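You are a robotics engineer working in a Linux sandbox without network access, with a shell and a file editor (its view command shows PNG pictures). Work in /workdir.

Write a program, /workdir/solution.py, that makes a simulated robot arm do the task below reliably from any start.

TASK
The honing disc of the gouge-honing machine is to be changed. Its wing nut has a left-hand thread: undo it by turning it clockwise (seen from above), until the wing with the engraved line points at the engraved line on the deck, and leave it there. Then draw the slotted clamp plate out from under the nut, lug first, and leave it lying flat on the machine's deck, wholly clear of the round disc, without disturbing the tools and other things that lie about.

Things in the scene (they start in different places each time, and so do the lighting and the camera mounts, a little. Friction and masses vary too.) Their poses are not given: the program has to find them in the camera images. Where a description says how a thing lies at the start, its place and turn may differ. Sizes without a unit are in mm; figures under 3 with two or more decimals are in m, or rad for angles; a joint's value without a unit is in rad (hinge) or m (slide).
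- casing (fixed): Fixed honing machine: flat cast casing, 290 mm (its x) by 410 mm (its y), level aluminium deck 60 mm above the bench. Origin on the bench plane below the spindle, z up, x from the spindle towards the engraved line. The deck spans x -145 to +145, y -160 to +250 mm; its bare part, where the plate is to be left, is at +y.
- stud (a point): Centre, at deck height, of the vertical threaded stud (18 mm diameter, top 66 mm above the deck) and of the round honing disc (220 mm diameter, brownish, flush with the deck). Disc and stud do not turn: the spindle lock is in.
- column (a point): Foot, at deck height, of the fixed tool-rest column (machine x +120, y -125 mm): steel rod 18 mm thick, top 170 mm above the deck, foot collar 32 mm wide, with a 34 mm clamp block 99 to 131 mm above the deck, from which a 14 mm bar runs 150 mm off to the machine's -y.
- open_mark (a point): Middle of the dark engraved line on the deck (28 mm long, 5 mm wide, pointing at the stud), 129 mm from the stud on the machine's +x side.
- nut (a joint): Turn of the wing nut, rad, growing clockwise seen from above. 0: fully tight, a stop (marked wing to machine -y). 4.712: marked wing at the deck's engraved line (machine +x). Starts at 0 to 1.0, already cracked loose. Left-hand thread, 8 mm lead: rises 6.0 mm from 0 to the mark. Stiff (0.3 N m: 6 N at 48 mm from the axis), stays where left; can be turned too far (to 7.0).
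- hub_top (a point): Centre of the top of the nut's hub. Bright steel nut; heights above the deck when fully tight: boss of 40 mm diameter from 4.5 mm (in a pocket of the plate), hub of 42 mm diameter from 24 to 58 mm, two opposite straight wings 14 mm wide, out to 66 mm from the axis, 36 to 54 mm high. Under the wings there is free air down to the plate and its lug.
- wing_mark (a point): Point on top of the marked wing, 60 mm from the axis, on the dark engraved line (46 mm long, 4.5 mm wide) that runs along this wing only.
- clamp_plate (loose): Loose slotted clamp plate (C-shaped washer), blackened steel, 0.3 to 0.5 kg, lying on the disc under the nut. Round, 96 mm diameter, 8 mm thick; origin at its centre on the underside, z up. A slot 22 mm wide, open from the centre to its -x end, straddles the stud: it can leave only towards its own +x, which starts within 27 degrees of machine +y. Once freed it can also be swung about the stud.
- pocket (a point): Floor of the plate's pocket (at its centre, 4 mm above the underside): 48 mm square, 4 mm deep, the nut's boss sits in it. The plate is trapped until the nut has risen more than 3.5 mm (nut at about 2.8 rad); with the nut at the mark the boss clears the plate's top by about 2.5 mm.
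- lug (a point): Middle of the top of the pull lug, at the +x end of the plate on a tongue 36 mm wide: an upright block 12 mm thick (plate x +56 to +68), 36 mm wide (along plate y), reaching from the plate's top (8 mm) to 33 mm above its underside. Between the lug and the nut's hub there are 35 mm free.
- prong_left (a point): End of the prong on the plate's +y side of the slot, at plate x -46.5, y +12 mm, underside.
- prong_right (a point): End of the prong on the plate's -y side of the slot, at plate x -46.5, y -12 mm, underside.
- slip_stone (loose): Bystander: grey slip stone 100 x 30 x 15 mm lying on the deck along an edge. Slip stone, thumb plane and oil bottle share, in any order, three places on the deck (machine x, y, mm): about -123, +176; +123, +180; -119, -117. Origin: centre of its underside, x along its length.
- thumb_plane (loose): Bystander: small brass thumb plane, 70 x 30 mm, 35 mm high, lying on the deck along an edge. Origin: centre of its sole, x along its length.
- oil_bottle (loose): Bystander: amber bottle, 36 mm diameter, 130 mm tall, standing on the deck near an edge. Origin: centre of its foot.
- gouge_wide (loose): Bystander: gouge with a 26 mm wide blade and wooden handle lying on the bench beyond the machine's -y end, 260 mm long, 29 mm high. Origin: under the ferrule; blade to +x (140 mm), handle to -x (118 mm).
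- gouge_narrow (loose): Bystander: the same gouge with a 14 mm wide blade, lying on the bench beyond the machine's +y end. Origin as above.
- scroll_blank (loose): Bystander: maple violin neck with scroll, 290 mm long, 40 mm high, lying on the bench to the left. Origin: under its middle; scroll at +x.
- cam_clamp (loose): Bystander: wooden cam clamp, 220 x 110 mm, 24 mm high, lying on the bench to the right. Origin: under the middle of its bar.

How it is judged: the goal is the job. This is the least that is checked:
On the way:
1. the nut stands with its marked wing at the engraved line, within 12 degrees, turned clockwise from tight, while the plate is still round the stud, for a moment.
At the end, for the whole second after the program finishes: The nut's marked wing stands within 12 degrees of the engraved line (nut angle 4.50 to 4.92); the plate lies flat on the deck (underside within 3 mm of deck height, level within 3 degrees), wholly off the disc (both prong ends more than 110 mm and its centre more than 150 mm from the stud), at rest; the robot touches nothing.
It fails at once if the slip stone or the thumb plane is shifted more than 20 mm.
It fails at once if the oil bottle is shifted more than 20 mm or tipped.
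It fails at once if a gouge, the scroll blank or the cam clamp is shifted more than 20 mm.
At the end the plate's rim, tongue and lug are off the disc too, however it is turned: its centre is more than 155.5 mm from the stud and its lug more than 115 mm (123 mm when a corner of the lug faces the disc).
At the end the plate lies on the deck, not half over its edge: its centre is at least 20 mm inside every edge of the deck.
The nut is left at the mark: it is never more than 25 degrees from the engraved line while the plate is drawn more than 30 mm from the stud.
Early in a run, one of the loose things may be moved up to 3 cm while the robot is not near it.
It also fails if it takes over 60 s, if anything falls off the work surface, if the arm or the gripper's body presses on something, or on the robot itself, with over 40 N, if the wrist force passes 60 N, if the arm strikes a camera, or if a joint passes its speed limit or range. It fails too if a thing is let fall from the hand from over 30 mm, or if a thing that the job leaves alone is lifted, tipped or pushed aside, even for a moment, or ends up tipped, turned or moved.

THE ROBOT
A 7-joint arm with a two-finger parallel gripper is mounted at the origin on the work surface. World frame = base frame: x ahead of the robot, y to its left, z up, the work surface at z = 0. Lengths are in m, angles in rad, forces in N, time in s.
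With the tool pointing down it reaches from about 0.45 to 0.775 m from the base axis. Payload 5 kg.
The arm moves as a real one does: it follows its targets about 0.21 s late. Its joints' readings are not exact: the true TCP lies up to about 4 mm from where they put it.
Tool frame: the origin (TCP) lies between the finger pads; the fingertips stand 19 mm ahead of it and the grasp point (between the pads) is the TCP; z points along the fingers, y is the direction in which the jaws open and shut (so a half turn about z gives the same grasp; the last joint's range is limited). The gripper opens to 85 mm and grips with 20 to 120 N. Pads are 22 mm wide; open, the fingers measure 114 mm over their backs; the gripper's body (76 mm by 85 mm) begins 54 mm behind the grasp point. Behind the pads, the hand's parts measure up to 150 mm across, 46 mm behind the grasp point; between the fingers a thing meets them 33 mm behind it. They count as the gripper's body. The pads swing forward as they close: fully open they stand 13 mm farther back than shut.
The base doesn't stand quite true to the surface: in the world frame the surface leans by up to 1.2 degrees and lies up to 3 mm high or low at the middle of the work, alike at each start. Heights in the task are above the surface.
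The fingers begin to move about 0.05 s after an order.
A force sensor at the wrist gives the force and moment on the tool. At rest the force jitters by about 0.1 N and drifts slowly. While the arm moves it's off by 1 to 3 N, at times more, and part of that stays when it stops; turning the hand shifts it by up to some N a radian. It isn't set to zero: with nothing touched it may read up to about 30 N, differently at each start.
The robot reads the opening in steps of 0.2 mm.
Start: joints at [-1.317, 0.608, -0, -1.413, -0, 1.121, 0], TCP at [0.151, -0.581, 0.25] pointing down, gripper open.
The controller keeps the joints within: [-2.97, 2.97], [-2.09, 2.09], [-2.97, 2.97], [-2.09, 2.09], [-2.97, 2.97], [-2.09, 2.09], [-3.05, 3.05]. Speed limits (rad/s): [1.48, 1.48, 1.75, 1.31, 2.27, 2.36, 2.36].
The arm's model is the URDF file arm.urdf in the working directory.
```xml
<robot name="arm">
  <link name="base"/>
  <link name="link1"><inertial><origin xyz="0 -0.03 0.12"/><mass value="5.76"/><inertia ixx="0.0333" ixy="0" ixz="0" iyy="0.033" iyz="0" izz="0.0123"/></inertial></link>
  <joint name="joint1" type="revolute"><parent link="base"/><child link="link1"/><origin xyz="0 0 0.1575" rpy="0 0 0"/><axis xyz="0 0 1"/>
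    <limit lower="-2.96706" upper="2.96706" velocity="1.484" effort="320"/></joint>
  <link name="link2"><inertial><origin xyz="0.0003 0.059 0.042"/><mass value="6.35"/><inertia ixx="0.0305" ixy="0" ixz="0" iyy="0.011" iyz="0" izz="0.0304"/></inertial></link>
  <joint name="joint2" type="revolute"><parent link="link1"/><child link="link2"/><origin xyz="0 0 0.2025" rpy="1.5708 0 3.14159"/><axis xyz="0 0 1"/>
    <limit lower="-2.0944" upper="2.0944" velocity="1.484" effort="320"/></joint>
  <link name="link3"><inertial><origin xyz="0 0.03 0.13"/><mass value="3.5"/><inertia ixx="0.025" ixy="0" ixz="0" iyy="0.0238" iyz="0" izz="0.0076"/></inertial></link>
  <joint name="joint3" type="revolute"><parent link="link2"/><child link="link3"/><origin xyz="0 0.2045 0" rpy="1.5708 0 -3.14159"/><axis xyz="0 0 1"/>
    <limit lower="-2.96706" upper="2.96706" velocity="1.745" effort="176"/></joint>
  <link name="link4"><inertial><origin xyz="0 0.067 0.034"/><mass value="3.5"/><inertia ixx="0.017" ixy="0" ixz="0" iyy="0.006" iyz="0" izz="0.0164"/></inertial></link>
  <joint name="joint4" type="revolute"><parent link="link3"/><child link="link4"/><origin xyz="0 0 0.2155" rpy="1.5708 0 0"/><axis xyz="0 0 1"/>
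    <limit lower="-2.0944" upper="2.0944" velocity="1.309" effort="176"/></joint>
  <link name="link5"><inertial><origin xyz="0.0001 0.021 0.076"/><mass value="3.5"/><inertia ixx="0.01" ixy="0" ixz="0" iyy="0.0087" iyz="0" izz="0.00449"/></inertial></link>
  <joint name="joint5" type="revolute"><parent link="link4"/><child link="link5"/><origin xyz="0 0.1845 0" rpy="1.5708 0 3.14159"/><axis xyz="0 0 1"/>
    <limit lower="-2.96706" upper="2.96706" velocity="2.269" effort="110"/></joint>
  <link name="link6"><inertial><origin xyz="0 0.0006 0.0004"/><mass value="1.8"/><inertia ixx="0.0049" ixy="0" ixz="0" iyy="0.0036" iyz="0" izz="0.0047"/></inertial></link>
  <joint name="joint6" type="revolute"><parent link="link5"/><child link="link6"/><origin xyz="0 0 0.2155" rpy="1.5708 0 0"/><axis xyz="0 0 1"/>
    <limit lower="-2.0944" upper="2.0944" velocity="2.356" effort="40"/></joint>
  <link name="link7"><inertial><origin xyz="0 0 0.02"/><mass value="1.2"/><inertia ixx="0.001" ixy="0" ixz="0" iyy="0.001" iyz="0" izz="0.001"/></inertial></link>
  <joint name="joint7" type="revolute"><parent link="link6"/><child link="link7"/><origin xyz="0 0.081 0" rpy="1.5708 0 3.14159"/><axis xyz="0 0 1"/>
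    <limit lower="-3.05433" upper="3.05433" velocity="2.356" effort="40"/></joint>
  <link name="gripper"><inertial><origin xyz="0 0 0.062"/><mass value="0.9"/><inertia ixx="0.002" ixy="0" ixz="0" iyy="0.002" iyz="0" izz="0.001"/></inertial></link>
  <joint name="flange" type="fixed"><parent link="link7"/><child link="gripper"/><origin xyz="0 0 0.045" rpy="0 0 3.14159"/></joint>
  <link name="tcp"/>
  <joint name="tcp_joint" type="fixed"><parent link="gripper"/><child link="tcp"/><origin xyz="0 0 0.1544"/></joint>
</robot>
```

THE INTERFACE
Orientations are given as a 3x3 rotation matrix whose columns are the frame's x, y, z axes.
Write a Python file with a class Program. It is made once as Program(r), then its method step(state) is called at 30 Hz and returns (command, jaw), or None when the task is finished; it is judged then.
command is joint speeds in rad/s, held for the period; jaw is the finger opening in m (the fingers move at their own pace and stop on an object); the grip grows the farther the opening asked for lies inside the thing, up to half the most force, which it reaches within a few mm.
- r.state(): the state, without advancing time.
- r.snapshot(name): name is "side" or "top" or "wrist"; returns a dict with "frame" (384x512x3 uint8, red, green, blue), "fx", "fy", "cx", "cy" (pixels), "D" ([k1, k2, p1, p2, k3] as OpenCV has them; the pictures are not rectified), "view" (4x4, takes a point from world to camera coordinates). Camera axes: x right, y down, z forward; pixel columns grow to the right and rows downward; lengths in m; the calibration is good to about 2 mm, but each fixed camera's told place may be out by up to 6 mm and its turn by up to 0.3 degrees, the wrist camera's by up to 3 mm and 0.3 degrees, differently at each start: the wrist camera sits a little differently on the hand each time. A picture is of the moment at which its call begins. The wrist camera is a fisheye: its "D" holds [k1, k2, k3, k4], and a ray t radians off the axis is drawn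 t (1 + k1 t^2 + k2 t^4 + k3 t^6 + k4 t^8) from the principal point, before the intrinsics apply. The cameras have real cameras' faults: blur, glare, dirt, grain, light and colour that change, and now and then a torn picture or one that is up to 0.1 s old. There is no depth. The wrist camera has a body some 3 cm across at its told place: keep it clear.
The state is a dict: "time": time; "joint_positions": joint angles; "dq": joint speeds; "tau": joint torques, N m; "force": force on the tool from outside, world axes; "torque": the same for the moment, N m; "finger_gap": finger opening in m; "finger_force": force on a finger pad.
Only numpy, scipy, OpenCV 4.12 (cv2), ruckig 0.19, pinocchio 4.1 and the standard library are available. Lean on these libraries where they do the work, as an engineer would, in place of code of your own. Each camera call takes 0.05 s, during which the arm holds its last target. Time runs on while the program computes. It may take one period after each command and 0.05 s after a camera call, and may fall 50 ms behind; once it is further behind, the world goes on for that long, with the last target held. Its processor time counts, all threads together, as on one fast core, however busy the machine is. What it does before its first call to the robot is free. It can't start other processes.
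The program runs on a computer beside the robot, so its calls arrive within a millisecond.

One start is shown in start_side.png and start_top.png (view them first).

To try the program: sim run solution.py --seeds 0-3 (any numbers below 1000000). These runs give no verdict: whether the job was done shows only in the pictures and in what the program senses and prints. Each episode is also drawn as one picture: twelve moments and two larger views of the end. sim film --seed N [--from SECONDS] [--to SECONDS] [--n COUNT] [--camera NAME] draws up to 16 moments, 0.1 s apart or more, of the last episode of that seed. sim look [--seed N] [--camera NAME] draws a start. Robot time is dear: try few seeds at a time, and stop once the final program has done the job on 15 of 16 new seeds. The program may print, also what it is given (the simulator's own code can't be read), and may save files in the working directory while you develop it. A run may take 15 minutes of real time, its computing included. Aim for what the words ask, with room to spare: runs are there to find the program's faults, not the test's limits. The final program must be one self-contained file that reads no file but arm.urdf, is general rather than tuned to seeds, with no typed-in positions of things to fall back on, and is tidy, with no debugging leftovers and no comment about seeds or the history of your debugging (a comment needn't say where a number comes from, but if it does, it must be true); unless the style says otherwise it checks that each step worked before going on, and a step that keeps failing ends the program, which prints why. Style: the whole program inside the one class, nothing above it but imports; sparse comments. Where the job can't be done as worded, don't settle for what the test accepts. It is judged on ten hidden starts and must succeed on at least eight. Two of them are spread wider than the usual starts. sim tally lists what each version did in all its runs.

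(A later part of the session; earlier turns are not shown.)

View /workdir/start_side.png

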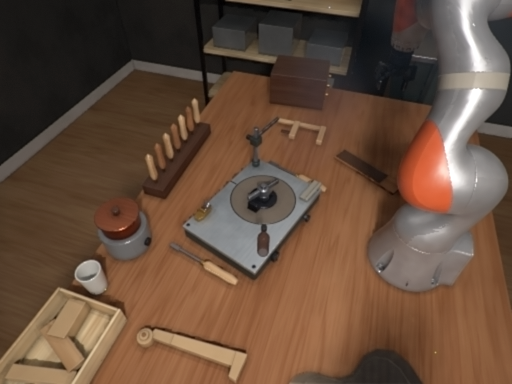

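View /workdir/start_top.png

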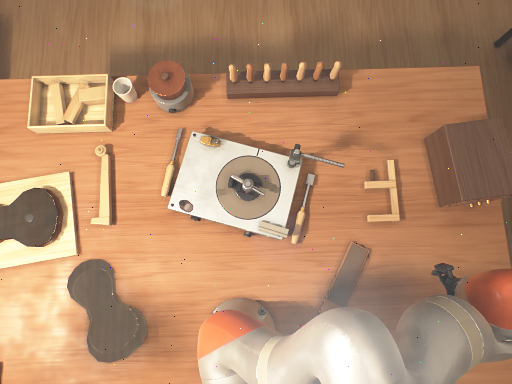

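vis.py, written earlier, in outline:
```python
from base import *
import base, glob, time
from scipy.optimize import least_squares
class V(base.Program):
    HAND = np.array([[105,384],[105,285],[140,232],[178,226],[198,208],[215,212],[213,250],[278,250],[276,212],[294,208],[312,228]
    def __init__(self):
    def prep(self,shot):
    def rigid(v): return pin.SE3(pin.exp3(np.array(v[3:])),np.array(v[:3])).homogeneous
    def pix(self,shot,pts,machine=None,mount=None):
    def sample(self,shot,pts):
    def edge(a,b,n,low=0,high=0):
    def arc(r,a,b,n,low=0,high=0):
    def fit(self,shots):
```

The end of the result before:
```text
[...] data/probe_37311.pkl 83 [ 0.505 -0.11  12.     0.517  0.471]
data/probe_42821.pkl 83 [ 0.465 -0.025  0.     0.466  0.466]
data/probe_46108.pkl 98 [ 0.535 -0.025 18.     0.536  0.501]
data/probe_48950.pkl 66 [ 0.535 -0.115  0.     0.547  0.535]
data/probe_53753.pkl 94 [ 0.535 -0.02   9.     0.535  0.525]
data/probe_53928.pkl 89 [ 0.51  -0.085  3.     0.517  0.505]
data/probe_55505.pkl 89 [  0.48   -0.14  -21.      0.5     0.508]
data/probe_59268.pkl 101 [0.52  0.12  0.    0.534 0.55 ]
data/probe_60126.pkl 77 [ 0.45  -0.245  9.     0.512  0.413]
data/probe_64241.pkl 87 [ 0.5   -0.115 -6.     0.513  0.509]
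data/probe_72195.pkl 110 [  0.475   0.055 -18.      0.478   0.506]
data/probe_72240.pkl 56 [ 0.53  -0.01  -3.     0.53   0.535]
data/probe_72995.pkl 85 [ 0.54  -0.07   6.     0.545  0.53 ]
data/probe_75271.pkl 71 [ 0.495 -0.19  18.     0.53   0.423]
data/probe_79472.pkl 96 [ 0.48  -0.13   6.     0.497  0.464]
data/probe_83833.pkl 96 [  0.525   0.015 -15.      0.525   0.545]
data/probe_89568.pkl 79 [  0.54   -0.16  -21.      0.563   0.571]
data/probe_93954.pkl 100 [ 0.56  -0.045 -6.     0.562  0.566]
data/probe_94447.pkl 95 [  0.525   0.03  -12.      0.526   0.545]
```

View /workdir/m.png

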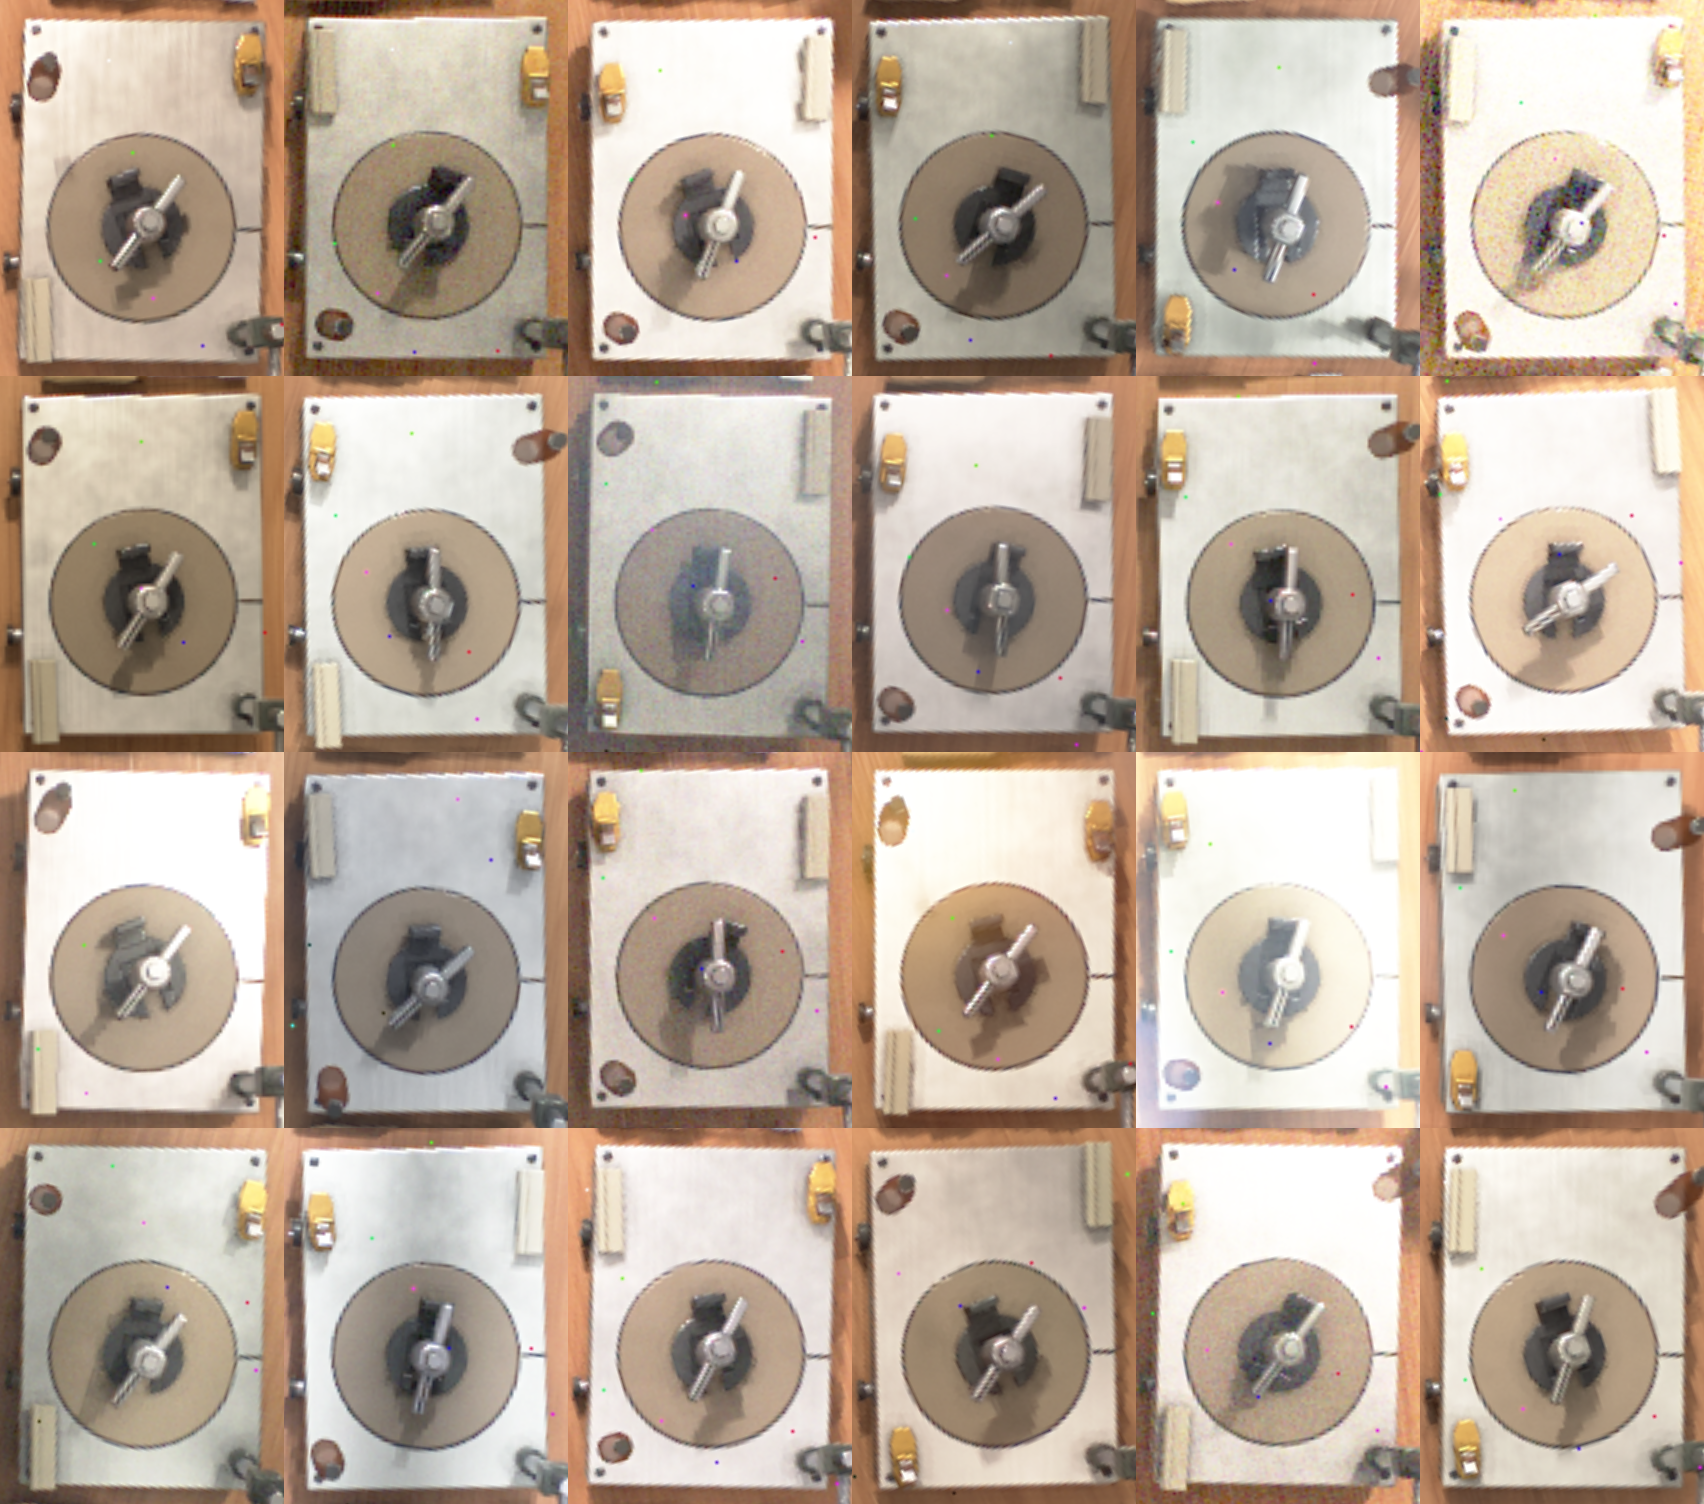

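```bash
cd /workdir; cat > t2.py <<'E'
from vis import *
rows=[]
for f in sorted(glob.glob('data/s_*')):
    d=pickle.load(open(f,'rb'))
    v=V(); x,y,yaw=d['coarse']; v.machine=v.rigid([x,y,.06,0,0,yaw]); sh=[v.prep(s) for s in d['shots']]; v.fit(sh)
    X,Y=np.meshgrid(np.arange(-.15,.15,.0007),-np.arange(-.26,.17,.001)); P=np.dstack([X,Y,X*0])
    top=cv2.remap(d['tops'][0]['frame'],v.pix(d['tops'][0],P,None,np.eye(4)).astype('f'),None,1)
    im=v.sample(sh[6],P); c=np.nan_to_num(im[...,0]-im[...,2]); c-=np.median(c[20:130,130:300])
    g=cv2.GaussianBlur(np.nan_to_num(im[...,2]),(0,0),1.5,sigmaY=6); g=abs(np.roll(g,4,1)-np.roll(g,-4,1))
    G=lambda a:np.dstack([a.clip(0,255).astype('u1')]*3)
    rows.append(np.hstack([top,np.nan_to_num(np.exp(im)-12).clip(0,255).astype('u1'),G(c*500+50),G(g*1000)]))
cv2.imwrite('m.png',np.vstack(rows)[...,::-1])
E
python3 t2.py >/dev/null
```

View /workdir/m.png

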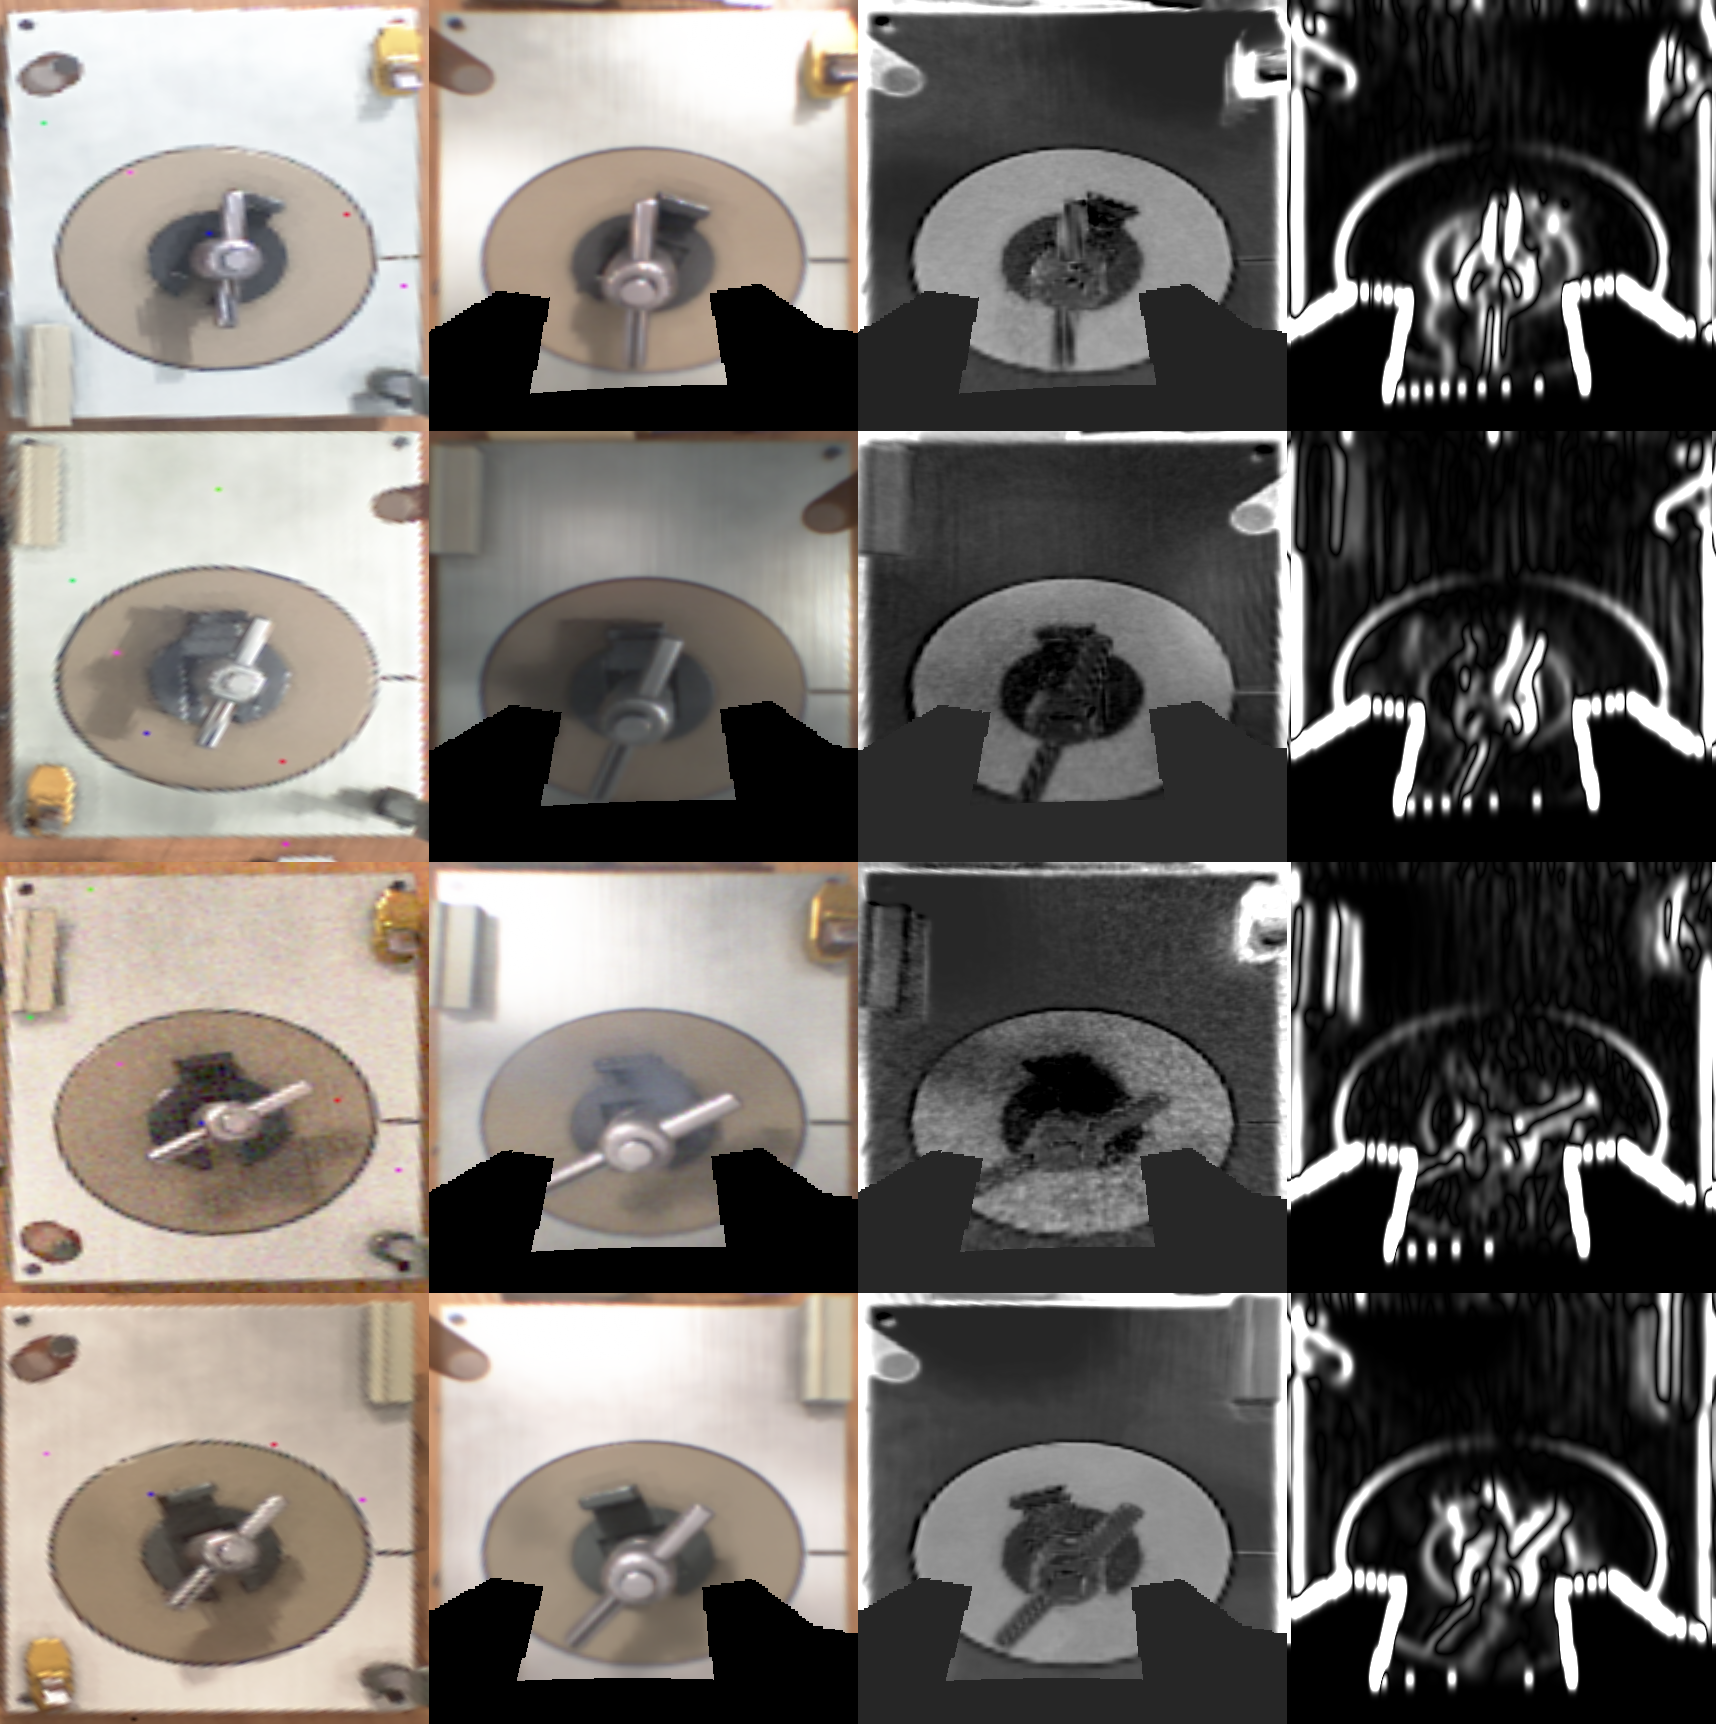

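```bash
cd /workdir; cat > solution.py <<'E'
import itertools

import cv2
import numpy as np
import pinocchio as pin
from ruckig import InputParameter, Ruckig, Trajectory
from scipy.optimize import least_squares
from scipy.spatial import cKDTree


class Program:
    """Turns the wing nut to the mark with the open fingers, then slides the plate out by its lug.

    Poses are in the machine's frame, with the origin at the foot of the stud.
    Hand pose: (x, y, z, yaw of the camera's side, lean towards that side).
    Plate pose: (x, y, heading of the lug).
    """

    class Failed(Exception):
        pass

    DT = 1 / 30
    SPEED_LIMIT = np.array([1.48, 1.48, 1.75, 1.31, 2.27, 2.36, 2.36])
    JOINT_LIMIT = np.array([2.97, 2.09, 2.97, 2.09, 2.97, 2.09, 3.05])
    ROLL_RANGE = 2.95

    DECK_HEIGHT = 0.060
    NUT_MARK = 1.5 * np.pi
    NUT_TOLERANCE = np.radians(5)
    NUT_RISE = 0.008 / (2 * np.pi)
    LUG_OFFSET = 0.062
    LUG_WIDTH = 0.036
    PARK_Y = 0.178

    LOOK_Z, FORK_Z, GRIP_Z = 0.105, 0.050, 0.029
    JAW_OPEN, JAW_FORK, JAW_LUG, JAW_GRIP = 0.085, 0.068, 0.054, 0.026

    # Silhouette of the open hand in the wrist picture, in pixels.
    HAND = np.array([[105, 384], [105, 285], [140, 232], [178, 226], [198, 208], [215, 212],
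                     [213, 250], [278, 250], [276, 212], [294, 208], [312, 228], [345, 234],
                     [378, 295], [378, 384]], np.int32)

    def __init__(self, r):
        cv2.setNumThreads(1)
        self.r = r
        self.model = pin.buildModelFromUrdf("arm.urdf")
        self.data = self.model.createData()
        self.tcp = self.model.getFrameId("tcp")
        self.machine = np.eye(4)
        self.mount = np.eye(4)
        self.pose = None
        self.jaw = self.JAW_OPEN
        self.state = r.state()
        self.q = np.array(self.state["joint_positions"])
        self.script = self.job()

    def step(self, state):
        self.state = state
        try:
            target = next(self.script)
        except StopIteration:
            return None
        except self.Failed as reason:
            print(f"Stopped at {state['time']:.1f} s: {reason}")
            return None
        speed = (target - self.q) / self.DT
        speed /= max(1, np.max(np.abs(speed) / (0.9 * self.SPEED_LIMIT)))
        self.q = self.q + speed * self.DT
        return speed, self.jaw

    # ---- The job: generators that yield one joint target per period ----

    def job(self):
        shots = yield from self.survey()
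        nut = self.find_nut(shots, 0.5, np.pi)
        if nut is None or nut < -0.2:
            raise self.Failed("the nut's marked wing was not found")
        for _ in range(3):
            nut = yield from self.undo_nut(nut)
            shots = yield from self.look_round([np.pi / 2, 0, -np.pi / 2])
            nut = self.find_nut(shots, nut, np.pi)
            if nut is None:
                raise self.Failed("the nut's marked wing was not found after turning")
            if abs(nut - self.NUT_MARK) < self.NUT_TOLERANCE:
                break
        else:
            raise self.Failed("the nut does not stay at the mark")
        plate = yield from self.remove_plate(shots)
        print(f"Done: nut {np.degrees(nut - self.NUT_MARK):+.1f} deg from the mark, "
              f"plate centre at ({plate[0] * 1e3:.0f}, {plate[1] * 1e3:.0f}) mm from the stud")

    def survey(self):
        for _ in range(3):
            if not self.find_machine(self.picture("top")):
                yield from self.wait(0.3)
                continue
            yaws = self.neutral_yaw() + np.radians([-120, 0, 120])
            yield from self.swing([0, 0, 0.26, yaws[0], 0])
            shots = yield from self.look_round(yaws)
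            if self.fit_machine(shots):
                return shots
            shots = yield from self.look_round(yaws[::-1] - 0.5)
            if self.fit_machine(shots):
                return shots
            raise self.Failed("the wrist pictures do not match the machine's outline")
        raise self.Failed("the machine was not found in the top picture")

    def look_round(self, yaws):
        shots = []
        for yaw in yaws:
            yield from self.swing([0, 0, self.LOOK_Z, yaw, 0])
            shots.append((yield from self.look()))
        return shots

    def look(self):
        self.jaw = self.JAW_OPEN
        yield from self.wait(0.47)
        return self.picture("wrist")

    def undo_nut(self, nut):
        for _ in range(5):
            expected = yield from self.stroke(nut)
            shots = [(yield from self.look())]
            nut = self.find_nut(shots, expected, 1.2)
            if nut is None:
                shots += yield from self.look_round(self.neutral_yaw() + np.array([-0.8, 0.8]))
                nut = self.find_nut(shots, expected, np.pi)
            if nut is None:
                raise self.Failed("the nut's wings were not found after a stroke")
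            if abs(nut - self.NUT_MARK) < self.NUT_TOLERANCE:
                return nut
        raise self.Failed("the nut does not come to the mark")

    def stroke(self, nut):
        """Pushes both wings towards the mark as far as the wrist rolls; returns the nut's turn."""
        sense = np.sign(self.NUT_MARK - nut)
        half_gap, half_pad, half_wing, slack = self.JAW_FORK / 2, 0.011, 0.007, 0.25
        lag = np.arctan2(half_pad, half_gap) + np.arcsin(half_wing / np.hypot(half_pad, half_gap))
        neutral = self.neutral_yaw()
        # Wrist rolls, counted in the sense of the stroke.
        entry = (sense * (neutral + nut) - lag - slack + self.ROLL_RANGE) % np.pi - self.ROLL_RANGE
        end = min(entry + slack + abs(self.NUT_MARK - nut), self.ROLL_RANGE)
        entry_yaw = neutral - sense * entry

        self.jaw = self.JAW_FORK
        yield from self.swing([0, 0, self.LOOK_Z - 0.015, entry_yaw, 0])
        turned = 0
        if (yield from self.glide(self.at_height(self.FORK_Z), 1.1, limit=12)):
            goal = [0, 0, self.FORK_Z + 0.002, neutral - sense * end, 0]
            yield from self.swing(goal, pace=0.65, limit=30)
            yield from self.wait(0.3)
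            turned = max(0, abs(self.pose[3] - entry_yaw) - slack)
            yield from self.swing(self.pose + [0, 0, 0, sense * 0.15, 0])
        yield from self.swing(self.at_height(self.LOOK_Z))
        return nut + sense * turned

    def remove_plate(self, shots):
        obstacles = self.find_obstacles(shots[0])
        plate = self.find_plate(shots, [0, 0, np.pi / 2], 0.006)
        for _ in range(3):
            path, lean = self.plan_draw(plate, obstacles)
            if (yield from self.grasp(self.hand_on(plate, lean))):
                plate = yield from self.draw(path, lean)
                yield from self.set_down()
            self.jaw = self.JAW_LUG
            yield from self.wait(0.5)
            yield from self.glide(self.at_height(self.LOOK_Z), 1.0)
            plate = self.find_plate([(yield from self.look())], plate, 0.018)
            if 0.163 < plate[1] < 0.2 and abs(plate[0]) < 0.09:
                return plate
        raise self.Failed("the plate could not be drawn clear of the disc")

    def grasp(self, hand):
        self.jaw = self.JAW_LUG
        yield from self.swing([*hand[:2], self.LOOK_Z - 0.01, *hand[3:]])
        if not (yield from self.glide(hand, 1.7, limit=12)):
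            return False
        yield from self.wait(0.4)
        self.free_force = self.force()
        self.jaw = self.JAW_GRIP
        yield from self.wait(0.7)
        return self.holding()

    def holding(self):
        return abs(self.state["finger_gap"] - self.LUG_WIDTH) < 0.004

    def draw(self, path, lean):
        """Slides the plate, giving way to the deck, nut and stud; returns how far it got."""
        give = np.zeros(5)
        knots = np.linspace(0, 1, len(path))
        for share in self.ramp(5.5):
            plate = np.array([np.interp(share, knots, column) for column in path.T])
            force = self.force() - self.free_force
            if np.linalg.norm(force) > 30 or not self.holding():
                break
            for axis in np.array([[-np.sin(plate[2]), np.cos(plate[2]), 0], [0, 0, 1]]):
                push = force @ axis
                give[:3] += axis * (push - np.clip(push, -4, 4)) * 1.2e-4 * self.DT
            yield self.aim(self.hand_on(plate, lean) + give)
        yield from self.wait(0.3)
        return plate

    def set_down(self):
        for _ in range(60):
            if self.force()[2] - self.free_force[2] > 4:
                return
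            yield self.aim(self.at_height(self.pose[2] - 0.003 * self.DT))
        raise self.Failed("the deck was not felt under the plate")

    # ---- Planning the plate's way ----

    def hand_on(self, plate, lean):
        x, y, heading = plate
        return np.array([x + self.LUG_OFFSET * np.cos(heading),
                         y + self.LUG_OFFSET * np.sin(heading), self.GRIP_Z, heading - np.pi, lean])

    def plate_path(self, plate, park_x, twist):
        """The slot stays in line with the stud until the plate is clear of the nut."""
        start = plate[2] if np.hypot(*plate[:2]) < 0.07 else np.arctan2(plate[1], plate[0])
        near, far = plate[:2] @ self.unit(start), np.hypot(park_x, self.PARK_Y)
        share = np.linspace(0, 1, 61)
        clear = np.clip((0.08 - near) / max(far - near, 0.01), 0, 0.9)
        swung = self.ease(share / 0.45)
        twisted = self.ease((share - clear) / (1 - clear))
        bearing = start + swung * (np.arctan2(self.PARK_Y, park_x) - start)
        centre = (near + share * (far - near))[:, None] * self.unit(bearing)
        centre += np.outer(1 - swung, plate[:2] - near * self.unit(start))
        return np.c_[centre, bearing + (1 - twisted) * (plate[2] - start) + twisted * twist]

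    def plan_draw(self, plate, obstacles):
        """Picks the plainest way that has room and is within the arm's reach."""
        options = []
        for park_x, twist, lean in itertools.product(
                np.linspace(-0.03, 0.03, 7), np.radians([0, 20, -20, -40, -60, -80, -100]),
                np.radians([0, 10])):
            path = self.plate_path(plate, park_x, twist)
            room = self.clearance(path[::4], lean, *obstacles)
            cost = 100 * max(0, 0.03 - room) + 10 * abs(park_x) + 0.5 * abs(twist) + 4 * lean
            if room > 0:
                options.append((cost, path, lean))
        for _, path, lean in sorted(options, key=lambda option: option[0]):
            if all(self.solve(self.hand_on(p, lean), 0.04) is not None for p in path[::-6]):
                return path, lean
        raise self.Failed("there is no free way for the plate within the arm's reach")

    def clearance(self, path, lean, every, tall):
        lug = self.LUG_OFFSET
        # Circles (x, y, radius) in the plate's frame that cover the plate and the hand.
        low = [(0, 0, 0.048), (lug, 0.03, 0.018), (lug, -0.03, 0.018)]
        high = [(lug - 0.05 * lean, side * 0.055, 0.02) for side in (-1, 1)]
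        high.append((lug - 0.1 * lean, 0, 0.045))
        along, across = self.unit(path[:, 2]), self.unit(path[:, 2] + np.pi / 2)
        return min(tree.query(path[:, :2] + x * along + y * across)[0].min() - radius
                   for tree, circles in ((every, low), (tall, high)) for x, y, radius in circles)

    # ---- Motion ----

    def neutral_yaw(self):
        """The hand's yaw above the stud with the last joint at zero."""
        m = self.machine
        return np.arctan2(m[1, 3], m[0, 3]) - np.arctan2(m[1, 0], m[0, 0])

    def solve(self, pose, margin=0.015):
        """Joint angles for a hand pose with the elbow up, or None if it is out of reach."""
        local = pin.SE3(pin.rpy.rpyToMatrix(np.pi, pose[4], pose[3]), np.array(pose[:3], float))
        goal = pin.SE3(self.machine) * local
        free = [0, 1, 3, 4, 5, 6]
        q = self.q.copy()
        q[0] = np.arctan2(goal.translation[1], goal.translation[0])
        q[6] = self.neutral_yaw() - pose[3]
        for _ in range(30):
            pin.framesForwardKinematics(self.model, self.data, q)
            error = pin.log6(self.data.oMf[self.tcp].actInv(goal)).vector
            if np.linalg.norm(error) < 1e-6:
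                return q if np.all(np.abs(q) < self.JOINT_LIMIT - margin) else None
            jacobian = pin.computeFrameJacobian(self.model, self.data, q, self.tcp)
            change = np.linalg.lstsq(jacobian[:, free], error, rcond=1e-4)[0]
            q[free] += change / max(1, np.abs(change).max() / 0.4)
        return None

    def aim(self, pose):
        q = self.solve(pose)
        if q is None:
            raise self.Failed(f"the hand pose {np.round(pose, 3)} is out of reach")
        self.pose = np.array(pose, float)
        return q

    def swing(self, pose, pace=0.82, limit=np.inf):
        """Moves in joint space; breaks off if the wrist force changes by more than the limit."""
        start, rest = self.pose, self.force()
        move = InputParameter(7)
        move.current_position = self.q
        move.target_position = self.aim(pose)
        move.max_velocity = pace * self.SPEED_LIMIT
        move.max_acceleration = [2.0] * 6 + [6.0]
        move.max_jerk = [15.0] * 6 + [50.0]
        trajectory = Trajectory(7)
        Ruckig(7).calculate(move, trajectory)
        for t in np.arange(self.DT, trajectory.duration + self.DT, self.DT):
            if np.linalg.norm(self.force() - rest) > limit:
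                done = np.linalg.norm(self.q - move.current_position)
                left = np.linalg.norm(self.q - move.target_position)
                self.pose = start + (self.pose - start) * done / (done + left)
                return
            yield np.array(trajectory.at_time(min(t, trajectory.duration))[0])

    def glide(self, pose, duration, limit=np.inf):
        """Moves in a straight line; returns False if the hand meets something."""
        start, rest = self.pose, self.force()
        for share in self.ramp(duration):
            if np.linalg.norm(self.force() - rest) > limit:
                print(f"The hand met something at {self.state['time']:.1f} s and backs off")
                return False
            yield self.aim(start + share * (pose - start))
        return True

    def wait(self, duration):
        for _ in range(round(duration / self.DT)):
            yield self.q

    def at_height(self, z):
        return np.array([*self.pose[:2], z, *self.pose[3:]])

    def force(self):
        return self.machine[:3, :3].T @ self.state["force"]

    def ramp(self, duration):
        return self.ease(np.linspace(0, 1, round(duration / self.DT) + 1)[1:])

    @staticmethod
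    def ease(share):
        return (1 - np.cos(np.pi * np.clip(share, 0, 1))) / 2

    @staticmethod
    def unit(angle):
        return np.stack([np.cos(angle), np.sin(angle)], axis=-1)

    @staticmethod
    def rigid(shift_and_turn):
        shift, turn = np.reshape(shift_and_turn, (2, 3))
        return pin.SE3(pin.exp3(turn), shift).homogeneous

    # ---- Vision ----

    def picture(self, camera):
        """Median of three frames as log colour, with the hand blanked out."""
        shots = [self.r.snapshot(camera) for _ in range(3)]
        a, b, c = (shot["frame"] for shot in shots)
        frame = np.maximum(np.minimum(a, b), np.minimum(np.maximum(a, b), c))
        image = np.log(cv2.GaussianBlur(frame.astype(np.float32), (0, 0), 0.6) + 12)
        if camera == "wrist":
            cv2.fillPoly(image, [self.HAND], (np.nan,) * 3)
        return dict(shots[-1], image=image)

    @staticmethod
    def project(shot, to_camera, points):
        seen = points @ to_camera[:3, :3].T + to_camera[:3, 3]
        if len(shot["D"]) == 4:
            off_axis = np.linalg.norm(seen[..., :2], axis=-1, keepdims=True) + 1e-12
            t = np.arctan2(off_axis, seen[..., 2:])
            xy = seen[..., :2] / off_axis * t * np.polyval([*shot["D"][::-1], 1], t * t)
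        else:
            xy = cv2.projectPoints(seen.reshape(-1, 3), np.zeros(3), np.zeros(3), np.eye(3),
                                   np.array(shot["D"]))[0].reshape(*seen.shape[:-1], 2)
        return xy * [shot["fx"], shot["fy"]] + [shot["cx"], shot["cy"]]

    def to_camera(self, shot):
        return self.mount @ shot["view"] @ self.machine

    def sample(self, shot, xy, z):
        """Log colour of a wrist picture at a 2-D array of points; NaN where they are hidden."""
        points = np.dstack([xy, np.broadcast_to(z, xy.shape[:2])])
        pixels = self.project(shot, self.to_camera(shot), points).astype(np.float32)
        return cv2.remap(shot["image"], pixels, None, cv2.INTER_LINEAR, borderValue=(np.nan,) * 3)

    @staticmethod
    def side(start, end, count, top=0):
        """Outline rows (x, y, normal, height) of a counter-clockwise side given in mm."""
        dx, dy = np.subtract(end, start) / np.linalg.norm(np.subtract(end, start))
        return np.c_[np.linspace(start, end, count) / 1e3, np.tile([dy, -dx, top / 1e3], (count, 1))]

    def arc(self, radius, start, end, count, top=0):
        normals = self.unit(np.radians(np.linspace(start, end, count)))
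        return np.c_[normals * radius / 1e3, normals, np.full(count, top / 1e3)]

    def find_machine(self, shot):
        """Matches the pale deck with its darker disc in a plan view of the top picture."""
        cell, half = 0.005, 60
        x, y = np.meshgrid(np.arange(0, 1.1, cell), np.arange(-0.75, 0.75, cell))
        points = np.dstack([x, y, np.full_like(x, self.DECK_HEIGHT)])
        pixels = self.project(shot, shot["view"], points).astype(np.float32)
        plan = cv2.remap(np.exp(shot["image"].min(axis=2)), pixels, None, cv2.INTER_LINEAR,
                         borderMode=cv2.BORDER_REPLICATE)
        grid = np.dstack(np.meshgrid(*[np.arange(-half, half + 1) * cell] * 2))
        disc = np.linalg.norm(grid, axis=2) < 0.11
        matches = []
        for yaw in np.radians(np.arange(-75, 76, 3)):
            beyond = np.maximum(np.abs(grid @ self.unit(yaw)) - 0.145,
                                np.abs(grid @ self.unit(yaw + np.pi / 2) - 0.045) - 0.205)
            deck, bench = (beyond < 0) & ~disc, (beyond > 0) & (beyond < 0.025)
            pattern = deck / deck.sum() - (bench / bench.sum() + disc / disc.sum()) / 2
            response = cv2.matchTemplate(plan, pattern.astype(np.float32), cv2.TM_CCORR)
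            _, score, _, (column, row) = cv2.minMaxLoc(response)
            matches.append((score, *points[row + half, column + half], 0, 0, yaw))
        score, *pose = max(matches)
        self.machine = self.rigid(pose)
        return score > 20

    def fit_machine(self, shots):
        """Fits the machine's pose and the camera's seat on the hand to the deck's edges."""
        parts = [self.arc(113, 0, 356, 90),
                 np.vstack([self.side((145, 235), (145, -145), 30),
                            self.side((-145, -145), (-145, 235), 30),
                            self.side((130, -160), (-130, -160), 20),
                            self.side((-130, 250), (130, 250), 20)]),
                 np.vstack([self.side((119, -2.5), (139, -2.5), 6),
                            self.side((139, 2.5), (119, 2.5), 6)])]
        part = np.repeat(range(3), [len(rows) for rows in parts])
        outline = np.vstack(parts)
        points, normals = outline[:, [0, 1, 4]], outline[:, 2:]
        # Unknowns: machine pose, camera seat, and how far glare shifts each kind of edge.
        spread = np.array([0.03, 0.03, 0.004, 0.015, 0.015, 0.1]
                          + [0.002] * 3 + [0.004] * 3 + [0.001] * 3)
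        guess, fit = self.machine, np.zeros(15)

        def misfit(v, edges):
            machine, mount = guess @ self.rigid(v[:6]), self.rigid(v[6:12])
            shifted = points + normals * v[12 + part, None]
            return np.concatenate([
                np.sum((self.project(shot, mount @ shot["view"] @ machine, shifted) - pixels)
                       * across, axis=1)[seen] for shot, (pixels, across, seen) in zip(shots, edges)])

        for reach in (0.022, 0.008, 0.004):
            edges = [self.find_edges(shot, points, normals, reach) for shot in shots]
            for _ in range(3):
                weight = 1 / np.hypot(1, misfit(fit, edges) / (130 * reach))
                fit = least_squares(lambda v: np.r_[weight * misfit(v, edges), v / spread], fit,
                                    x_scale=spread, max_nfev=2).x
            self.machine, self.mount = guess @ self.rigid(fit[:6]), self.rigid(fit[6:12])
        return np.sum(np.abs(misfit(fit, edges)) < 1) > 0.4 * len(points) * len(shots)

    def find_edges(self, shot, points, normals, reach):
        """Finds the steepest rise in blue along each normal: its pixel and direction, and if seen."""
        steps = np.arange(-reach, reach + 1e-6, 0.0005)
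        rays = points[:, None, :2] + steps[:, None] * normals[:, None, :2]
        blue = np.exp(self.sample(shot, rays, 0)[..., 2])
        rise = blue[:, 4:] - blue[:, :-4]
        found = points + steps[2 + rise.argmax(axis=1), None] * normals
        pixels, beside = self.project(shot, self.to_camera(shot), np.array(
            [found, found + 1e-4 * np.cross(normals, [0, 0, 1])]))
        across = (beside - pixels)[:, ::-1] * [1, -1]
        return pixels, across / np.linalg.norm(across, axis=1)[:, None], rise.max(axis=1) > 8

    def find_nut(self, shots, expected, span):
        """Looks for two bright wings, one with a dark line; returns the nut's turn or None."""
        turns = expected + np.arange(-span, span, np.radians(0.75))
        along, across = self.unit(-np.pi / 2 - turns), self.unit(-turns)
        radii = np.outer([1, -1], np.linspace(0.026, 0.061, 8))
        offsets = np.array([-9, -4.2, 0, 4.2, 9]) / 1e3
        radius, offset = (a.reshape(-1, 1) for a in np.meshgrid(radii, offsets))
        xy = radius * along[:, None] + offset * across[:, None]
        score = np.zeros(len(turns))
        for shot in shots:
            colour = self.sample(shot, xy, 0.054 + self.NUT_RISE * expected)
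            colour = colour.reshape(len(turns), 5, 2, -1, 3).transpose(1, 2, 0, 3, 4)
            steel, blue = colour @ [-1, 0, 2], colour[..., 2]
            wings = np.minimum(steel[1] - steel[0], steel[3] - steel[4])
            groove = np.minimum(blue[1], blue[3]) - blue[2]
            cues = np.clip([wings[0], wings[1], groove[0], -np.maximum(groove[1], 0)], -0.4, 0.4)
            score += np.nan_to_num(cues).sum(axis=0).mean(axis=1) / len(shots)
        score = np.convolve(score, [1 / 9, 2 / 9, 3 / 9, 2 / 9, 1 / 9], "same")
        return turns[score.argmax()] if score.max() > 0.15 else None

    def find_plate(self, shots, expected, span):
        """Searches round the expected pose for the plate's dark grey silhouette."""
        outline = np.vstack([
            self.arc(48, 28, 160, 14, 8), self.arc(48, -160, -28, 14, 8),
            self.side((-44, 11), (-28, 11), 4, 8), self.side((-28, -11), (-44, -11), 4, 8),
            self.side((48, -18), (54, -18), 2, 8), self.side((54, 18), (48, 18), 2, 8),
            self.side((58, -18), (66, -18), 5, 33), self.side((66, 18), (58, 18), 5, 33),
            self.side((68, -15), (68, 15), 8, 33)])
        best = np.array(expected, float)
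        for shift, turn, turn_count in ((span, 0.7, 21), (0.004, 0.07, 7), (0.0012, 0.024, 7)):
            shifts = np.linspace(-shift, shift, 7)
            poses = best + list(itertools.product(shifts, shifts,
                                                  np.linspace(-turn, turn, turn_count)))
            width = max(0.0018, shift / 4)
            score = np.mean([self.contrast(shot, outline, poses, width) for shot in shots], axis=0)
            best = poses[score.argmax()]
        if score.max() < 0.06:
            raise self.Failed("the clamp plate was not found")
        return best

    def contrast(self, shot, outline, poses, width):
        along, across = (self.unit(poses[:, 2:] + a) for a in (0, np.pi / 2))
        x, y, normal_x, normal_y, top = outline.T[..., None]
        points = poses[:, None, :2] + x * along + y * across
        normals = normal_x * along + normal_y * across
        eye = np.linalg.inv(self.to_camera(shot))[:2, 3]
        # A side that faces the camera ends at its foot, a hidden one at its top.
        z = np.where(np.sum((eye - points) * normals, axis=2) > 0, 0, top.T)
        step = (self.sample(shot, points + width * normals, z)
                - self.sample(shot, points - width * normals, z)) @ [1.3, 0, -1]
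        return np.nan_to_num(0.5 * np.tanh(step / 0.5)).mean(axis=1)

    def find_obstacles(self, shot):
        """Points of the bare deck taken by anything, and by the tall things (amber and brass)."""
        xy = np.dstack(np.meshgrid(np.arange(-0.136, 0.137, 0.002), np.arange(0.06, 0.241, 0.002)))
        plan = cv2.GaussianBlur(self.sample(shot, xy, 0), (0, 0), 1)
        deck = (np.linalg.norm(xy, axis=2) > 0.125) & np.isfinite(plan).all(axis=2)
        flanks = deck & (np.abs(xy[..., 0]) > 0.06)
        warmth = plan[..., 0] - plan[..., 2]
        tall = warmth - np.median(warmth[deck]) > 0.15
        edged = np.hypot(*np.gradient(plan[..., 2])) > 0.025
        return cKDTree(xy[flanks & (tall | edged)]), cKDTree(xy[flanks & tall])
E
sed -i 's/^        self.pose = None$/        self.pose = None\n        self.free_force = np.zeros(3)/' solution.py
cat > off.py <<'E'
import pickle,glob,time,numpy as np,cv2
src=open('solution.py').read().replace("        return turns[score.argmax()]","        self.sc=(score.max(),score[abs(turns-turns[score.argmax()])>.3].max())\n        return turns[score.argmax()]").replace("        if score.max() < 0.06","        self.sc=score.max()\n        if score.max() < 0.06")
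exec(src)
np.set_printoptions(suppress=True,linewidth=200,precision=2)
class R:
    def state(s): return dict(joint_positions=[-1.317,.608,0,-1.413,0,1.121,0])
    def snapshot(s,n): return s.s
def pic(p,s,n='wrist'): p.r.s=s; return p.picture(n)
U=[1e3,1e3,57.3]
if __name__=='__main__':
  for f in sorted(glob.glob('data/s_*')):
    d=pickle.load(open(f,'rb')); p=Program(R()); t=time.process_time()
    print(f,p.find_machine(pic(p,d['tops'][0],'top')),time.process_time()-t)
    sh=[pic(p,s) for s in d['shots']]; print(p.fit_machine([sh[0],sh[5],sh[3]]),p.machine[:3,3]*1e3)
    for sub in [[0,5,3],[4,5,6]]+[[i] for i in range(7)]:
        s=[sh[i] for i in sub]; t=time.process_time()
        n=p.find_nut(s,.5,np.pi); sc=p.sc
        print(sub,np.round(np.degrees(n or 0),1),np.array(sc),p.find_plate(s,[0,0,np.pi/2],.006)*U,round(p.sc,2),round(time.process_time()-t,2))
    ob=p.find_obstacles(sh[6]); t=time.process_time(); path,lean=p.plan_draw(p.find_plate(sh[4:],[0,0,np.pi/2],.006),ob); print(path[-1]*U,lean,p.clearance(path,lean,*ob),time.process_time()-t)
    for m in ([.45,-.245,9],[.42,-.2,22],[.40,-.25,25]):
      for h in (63,117):
        p.machine=p.rigid([m[0],m[1],.06,0,0,np.radians(m[2])])
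        try: path,lean=p.plan_draw(np.array([0,0,np.radians(h)]),ob); print('  ',m,h,path[-1]*U,round(lean,2),round(p.clearance(path,lean,*ob),3))
        except Exception as e: print('  ',m,h,e)
E
OMP_NUM_THREADS=1 python3 off.py
```

```text
data/s_15904.pkl True 0.09763199899999997
True [ 506.49 -132.27   56.97]
[0, 5, 3] 3.1 [ 0.44 -0.04] [-0.4  -0.4  67.28] 0.16 0.09
[4, 5, 6] 3.9 [0.62 0.11] [-0.4  -0.4  66.82] 0.15 0.08
[0] 3.1 [0.51 0.09] [-0.4 -0.4 67.7] 0.16 0.03
[1] 3.9 [0.67 0.11] [ 0.    0.   66.82] 0.15 0.03
[2] 2.4 [0.6  0.04] [-0.4  -0.4  66.36] 0.14 0.03
[3] 3.9 [ 0.48 -0.05] [-0.4   0.   67.28] 0.15 0.03
[4] 3.9 [0.8  0.16] [-0.53 -0.8  67.32] 0.13 0.03
[5] 3.1 [0.35 0.2 ] [-0.4  -0.4  65.94] 0.16 0.03
[6] 3.9 [0.73 0.14] [-0.4   0.4  66.82] 0.16 0.03
[  0.   178.    90.01] 0.0 0.033001782254234224 0.09280875599999994
   [0.45, -0.245, 9] 63 [ 10.   178.   106.79] 0.17 0.03
   [0.45, -0.245, 9] 117 [ 10.   178.   106.79] 0.17 0.03
   [0.42, -0.2, 22] 63 there is no free way for the plate within the arm's reach
   [0.42, -0.2, 22] 117 there is no free way for the plate within the arm's reach
   [0.4, -0.25, 25] 63 there is no free way for the plate within the arm's reach
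   [0.4, -0.25, 25] 117 there is no free way for the plate within the arm's reach
data/s_31962.pkl True 0.09294532500000008
True [546.01 -37.78  58.23]
[0, 5, 3] 18.1 [0.57 0.21] [-0.4   0.4  93.14] 0.1 0.09
[4, 5, 6] 18.1 [0.59 0.22] [-0.27  0.   92.22] 0.11 0.09
[0] 17.4 [0.49 0.14] [-0.53  0.4  91.8 ] 0.1 0.03
[1] 18.9 [0.64 0.14] [-1.07  0.8  91.8 ] 0.13 0.03
[2] 18.9 [0.55 0.22] [-0.67  0.   91.34] 0.11 0.03
[3] 18.1 [0.86 0.39] [-0.4   0.4  94.02] 0.1 0.03
[4] 18.1 [0.73 0.28] [-0.67 -0.27 90.89] 0.12 0.03
[5] 19.6 [0.43 0.2 ] [-1.87 -0.4  91.76] 0.11 0.03
[6] 18.1 [0.66 0.22] [ 0.    0.4  92.22] 0.11 0.03
[  0.   178.    90.01] 0.0 0.037000231266941644 0.09704064700000004
   [0.45, -0.245, 9] 63 [  0.   178.    70.01] 0.0 0.025
   [0.45, -0.245, 9] 117 [  0.   178.    70.01] 0.0 0.025
   [0.42, -0.2, 22] 63 there is no free way for the plate within the arm's reach
   [0.42, -0.2, 22] 117 there is no free way for the plate within the arm's reach
   [0.4, -0.25, 25] 63 there is no free way for the plate within the arm's reach
   [0.4, -0.25, 25] 117 there is no free way for the plate within the arm's reach
data/s_82856.pkl True 0.061487483000000065
True [ 534.47 -112.69   59.15]
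[0, 5, 3] 57.1 [0.37 0.08] [-0.4   0.4  98.91] 0.09 0.09
[4, 5, 6] 57.1 [0.45 0.12] [-0.4  -0.53 98.49] 0.09 0.09
[0] 56.4 [0.22 0.03] [-0.8   0.8  99.79] 0.11 0.03
[1] 57.1 [ 0.34 -0.01] [-0.8  -1.47 98.91] 0.1 0.03
[2] 56.4 [0.48 0.27] [  0.    -0.4  101.16] 0.1 0.03
[3] 57.1 [0.4  0.23] [  0.93   0.   100.24] 0.12 0.03
[4] 57.1 [0.51 0.3 ] [-0.4  -1.6  98.03] 0.13 0.03
[5] 57.9 [0.55 0.1 ] [ 1.33 -2.27 94.02] 0.07 0.03
[6] 55.6 [ 0.44 -0.02] [ 0.    0.93 99.79] 0.09 0.03
[  0.   178.    90.01] 0.0 0.03700146302038533 0.09275898600000021
   [0.45, -0.245, 9] 63 [ 10.   178.   106.79] 0.17 0.032
   [0.45, -0.245, 9] 117 [ 10.   178.   106.79] 0.17 0.031
   [0.42, -0.2, 22] 63 there is no free way for the plate within the arm's reach
   [0.42, -0.2, 22] 117 there is no free way for the plate within the arm's reach
   [0.4, -0.25, 25] 63 there is no free way for the plate within the arm's reach
   [0.4, -0.25, 25] 117 there is no free way for the plate within the arm's reach
data/s_89568.pkl True 0.06415454399999998
True [ 545.06 -163.31   57.07]
[0, 5, 3] 35.4 [0.4  0.03] [ -0.4   -0.4  109.14] 0.13 0.08
[4, 5, 6] 34.6 [0.52 0.05] [  0.    -0.4  108.72] 0.14 0.09
[0] 33.9 [0.28 0.02] [ -0.4  -0.8 109.6] 0.14 0.03
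[1] 34.6 [0.55 0.  ] [  0.     0.   108.27] 0.15 0.03
[2] 35.4 [0.67 0.14] [  0.    -0.4  109.18] 0.13 0.03
[3] 35.4 [0.46 0.06] [ -0.4  -0.4 109.6] 0.12 0.03
[4] 35.4 [0.69 0.11] [  0.    -0.4  109.18] 0.15 0.03
[5] 35.4 [0.51 0.16] [  0.    -0.4  108.27] 0.13 0.03
[6] 33.9 [ 0.46 -0.01] [  0.     0.   109.18] 0.14 0.03
[  0.   178.    90.01] 0.0 0.035001698971674614 0.09349980499999999
   [0.45, -0.245, 9] 63 [  0.   178.    70.01] 0.0 0.027
   [0.45, -0.245, 9] 117 [  0.   178.    70.01] 0.0 0.027
   [0.42, -0.2, 22] 63 there is no free way for the plate within the arm's reach
   [0.42, -0.2, 22] 117 there is no free way for the plate within the arm's reach
   [0.4, -0.25, 25] 63 there is no free way for the plate within the arm's reach
   [0.4, -0.25, 25] 117 there is no free way for the plate within the arm's reach
```

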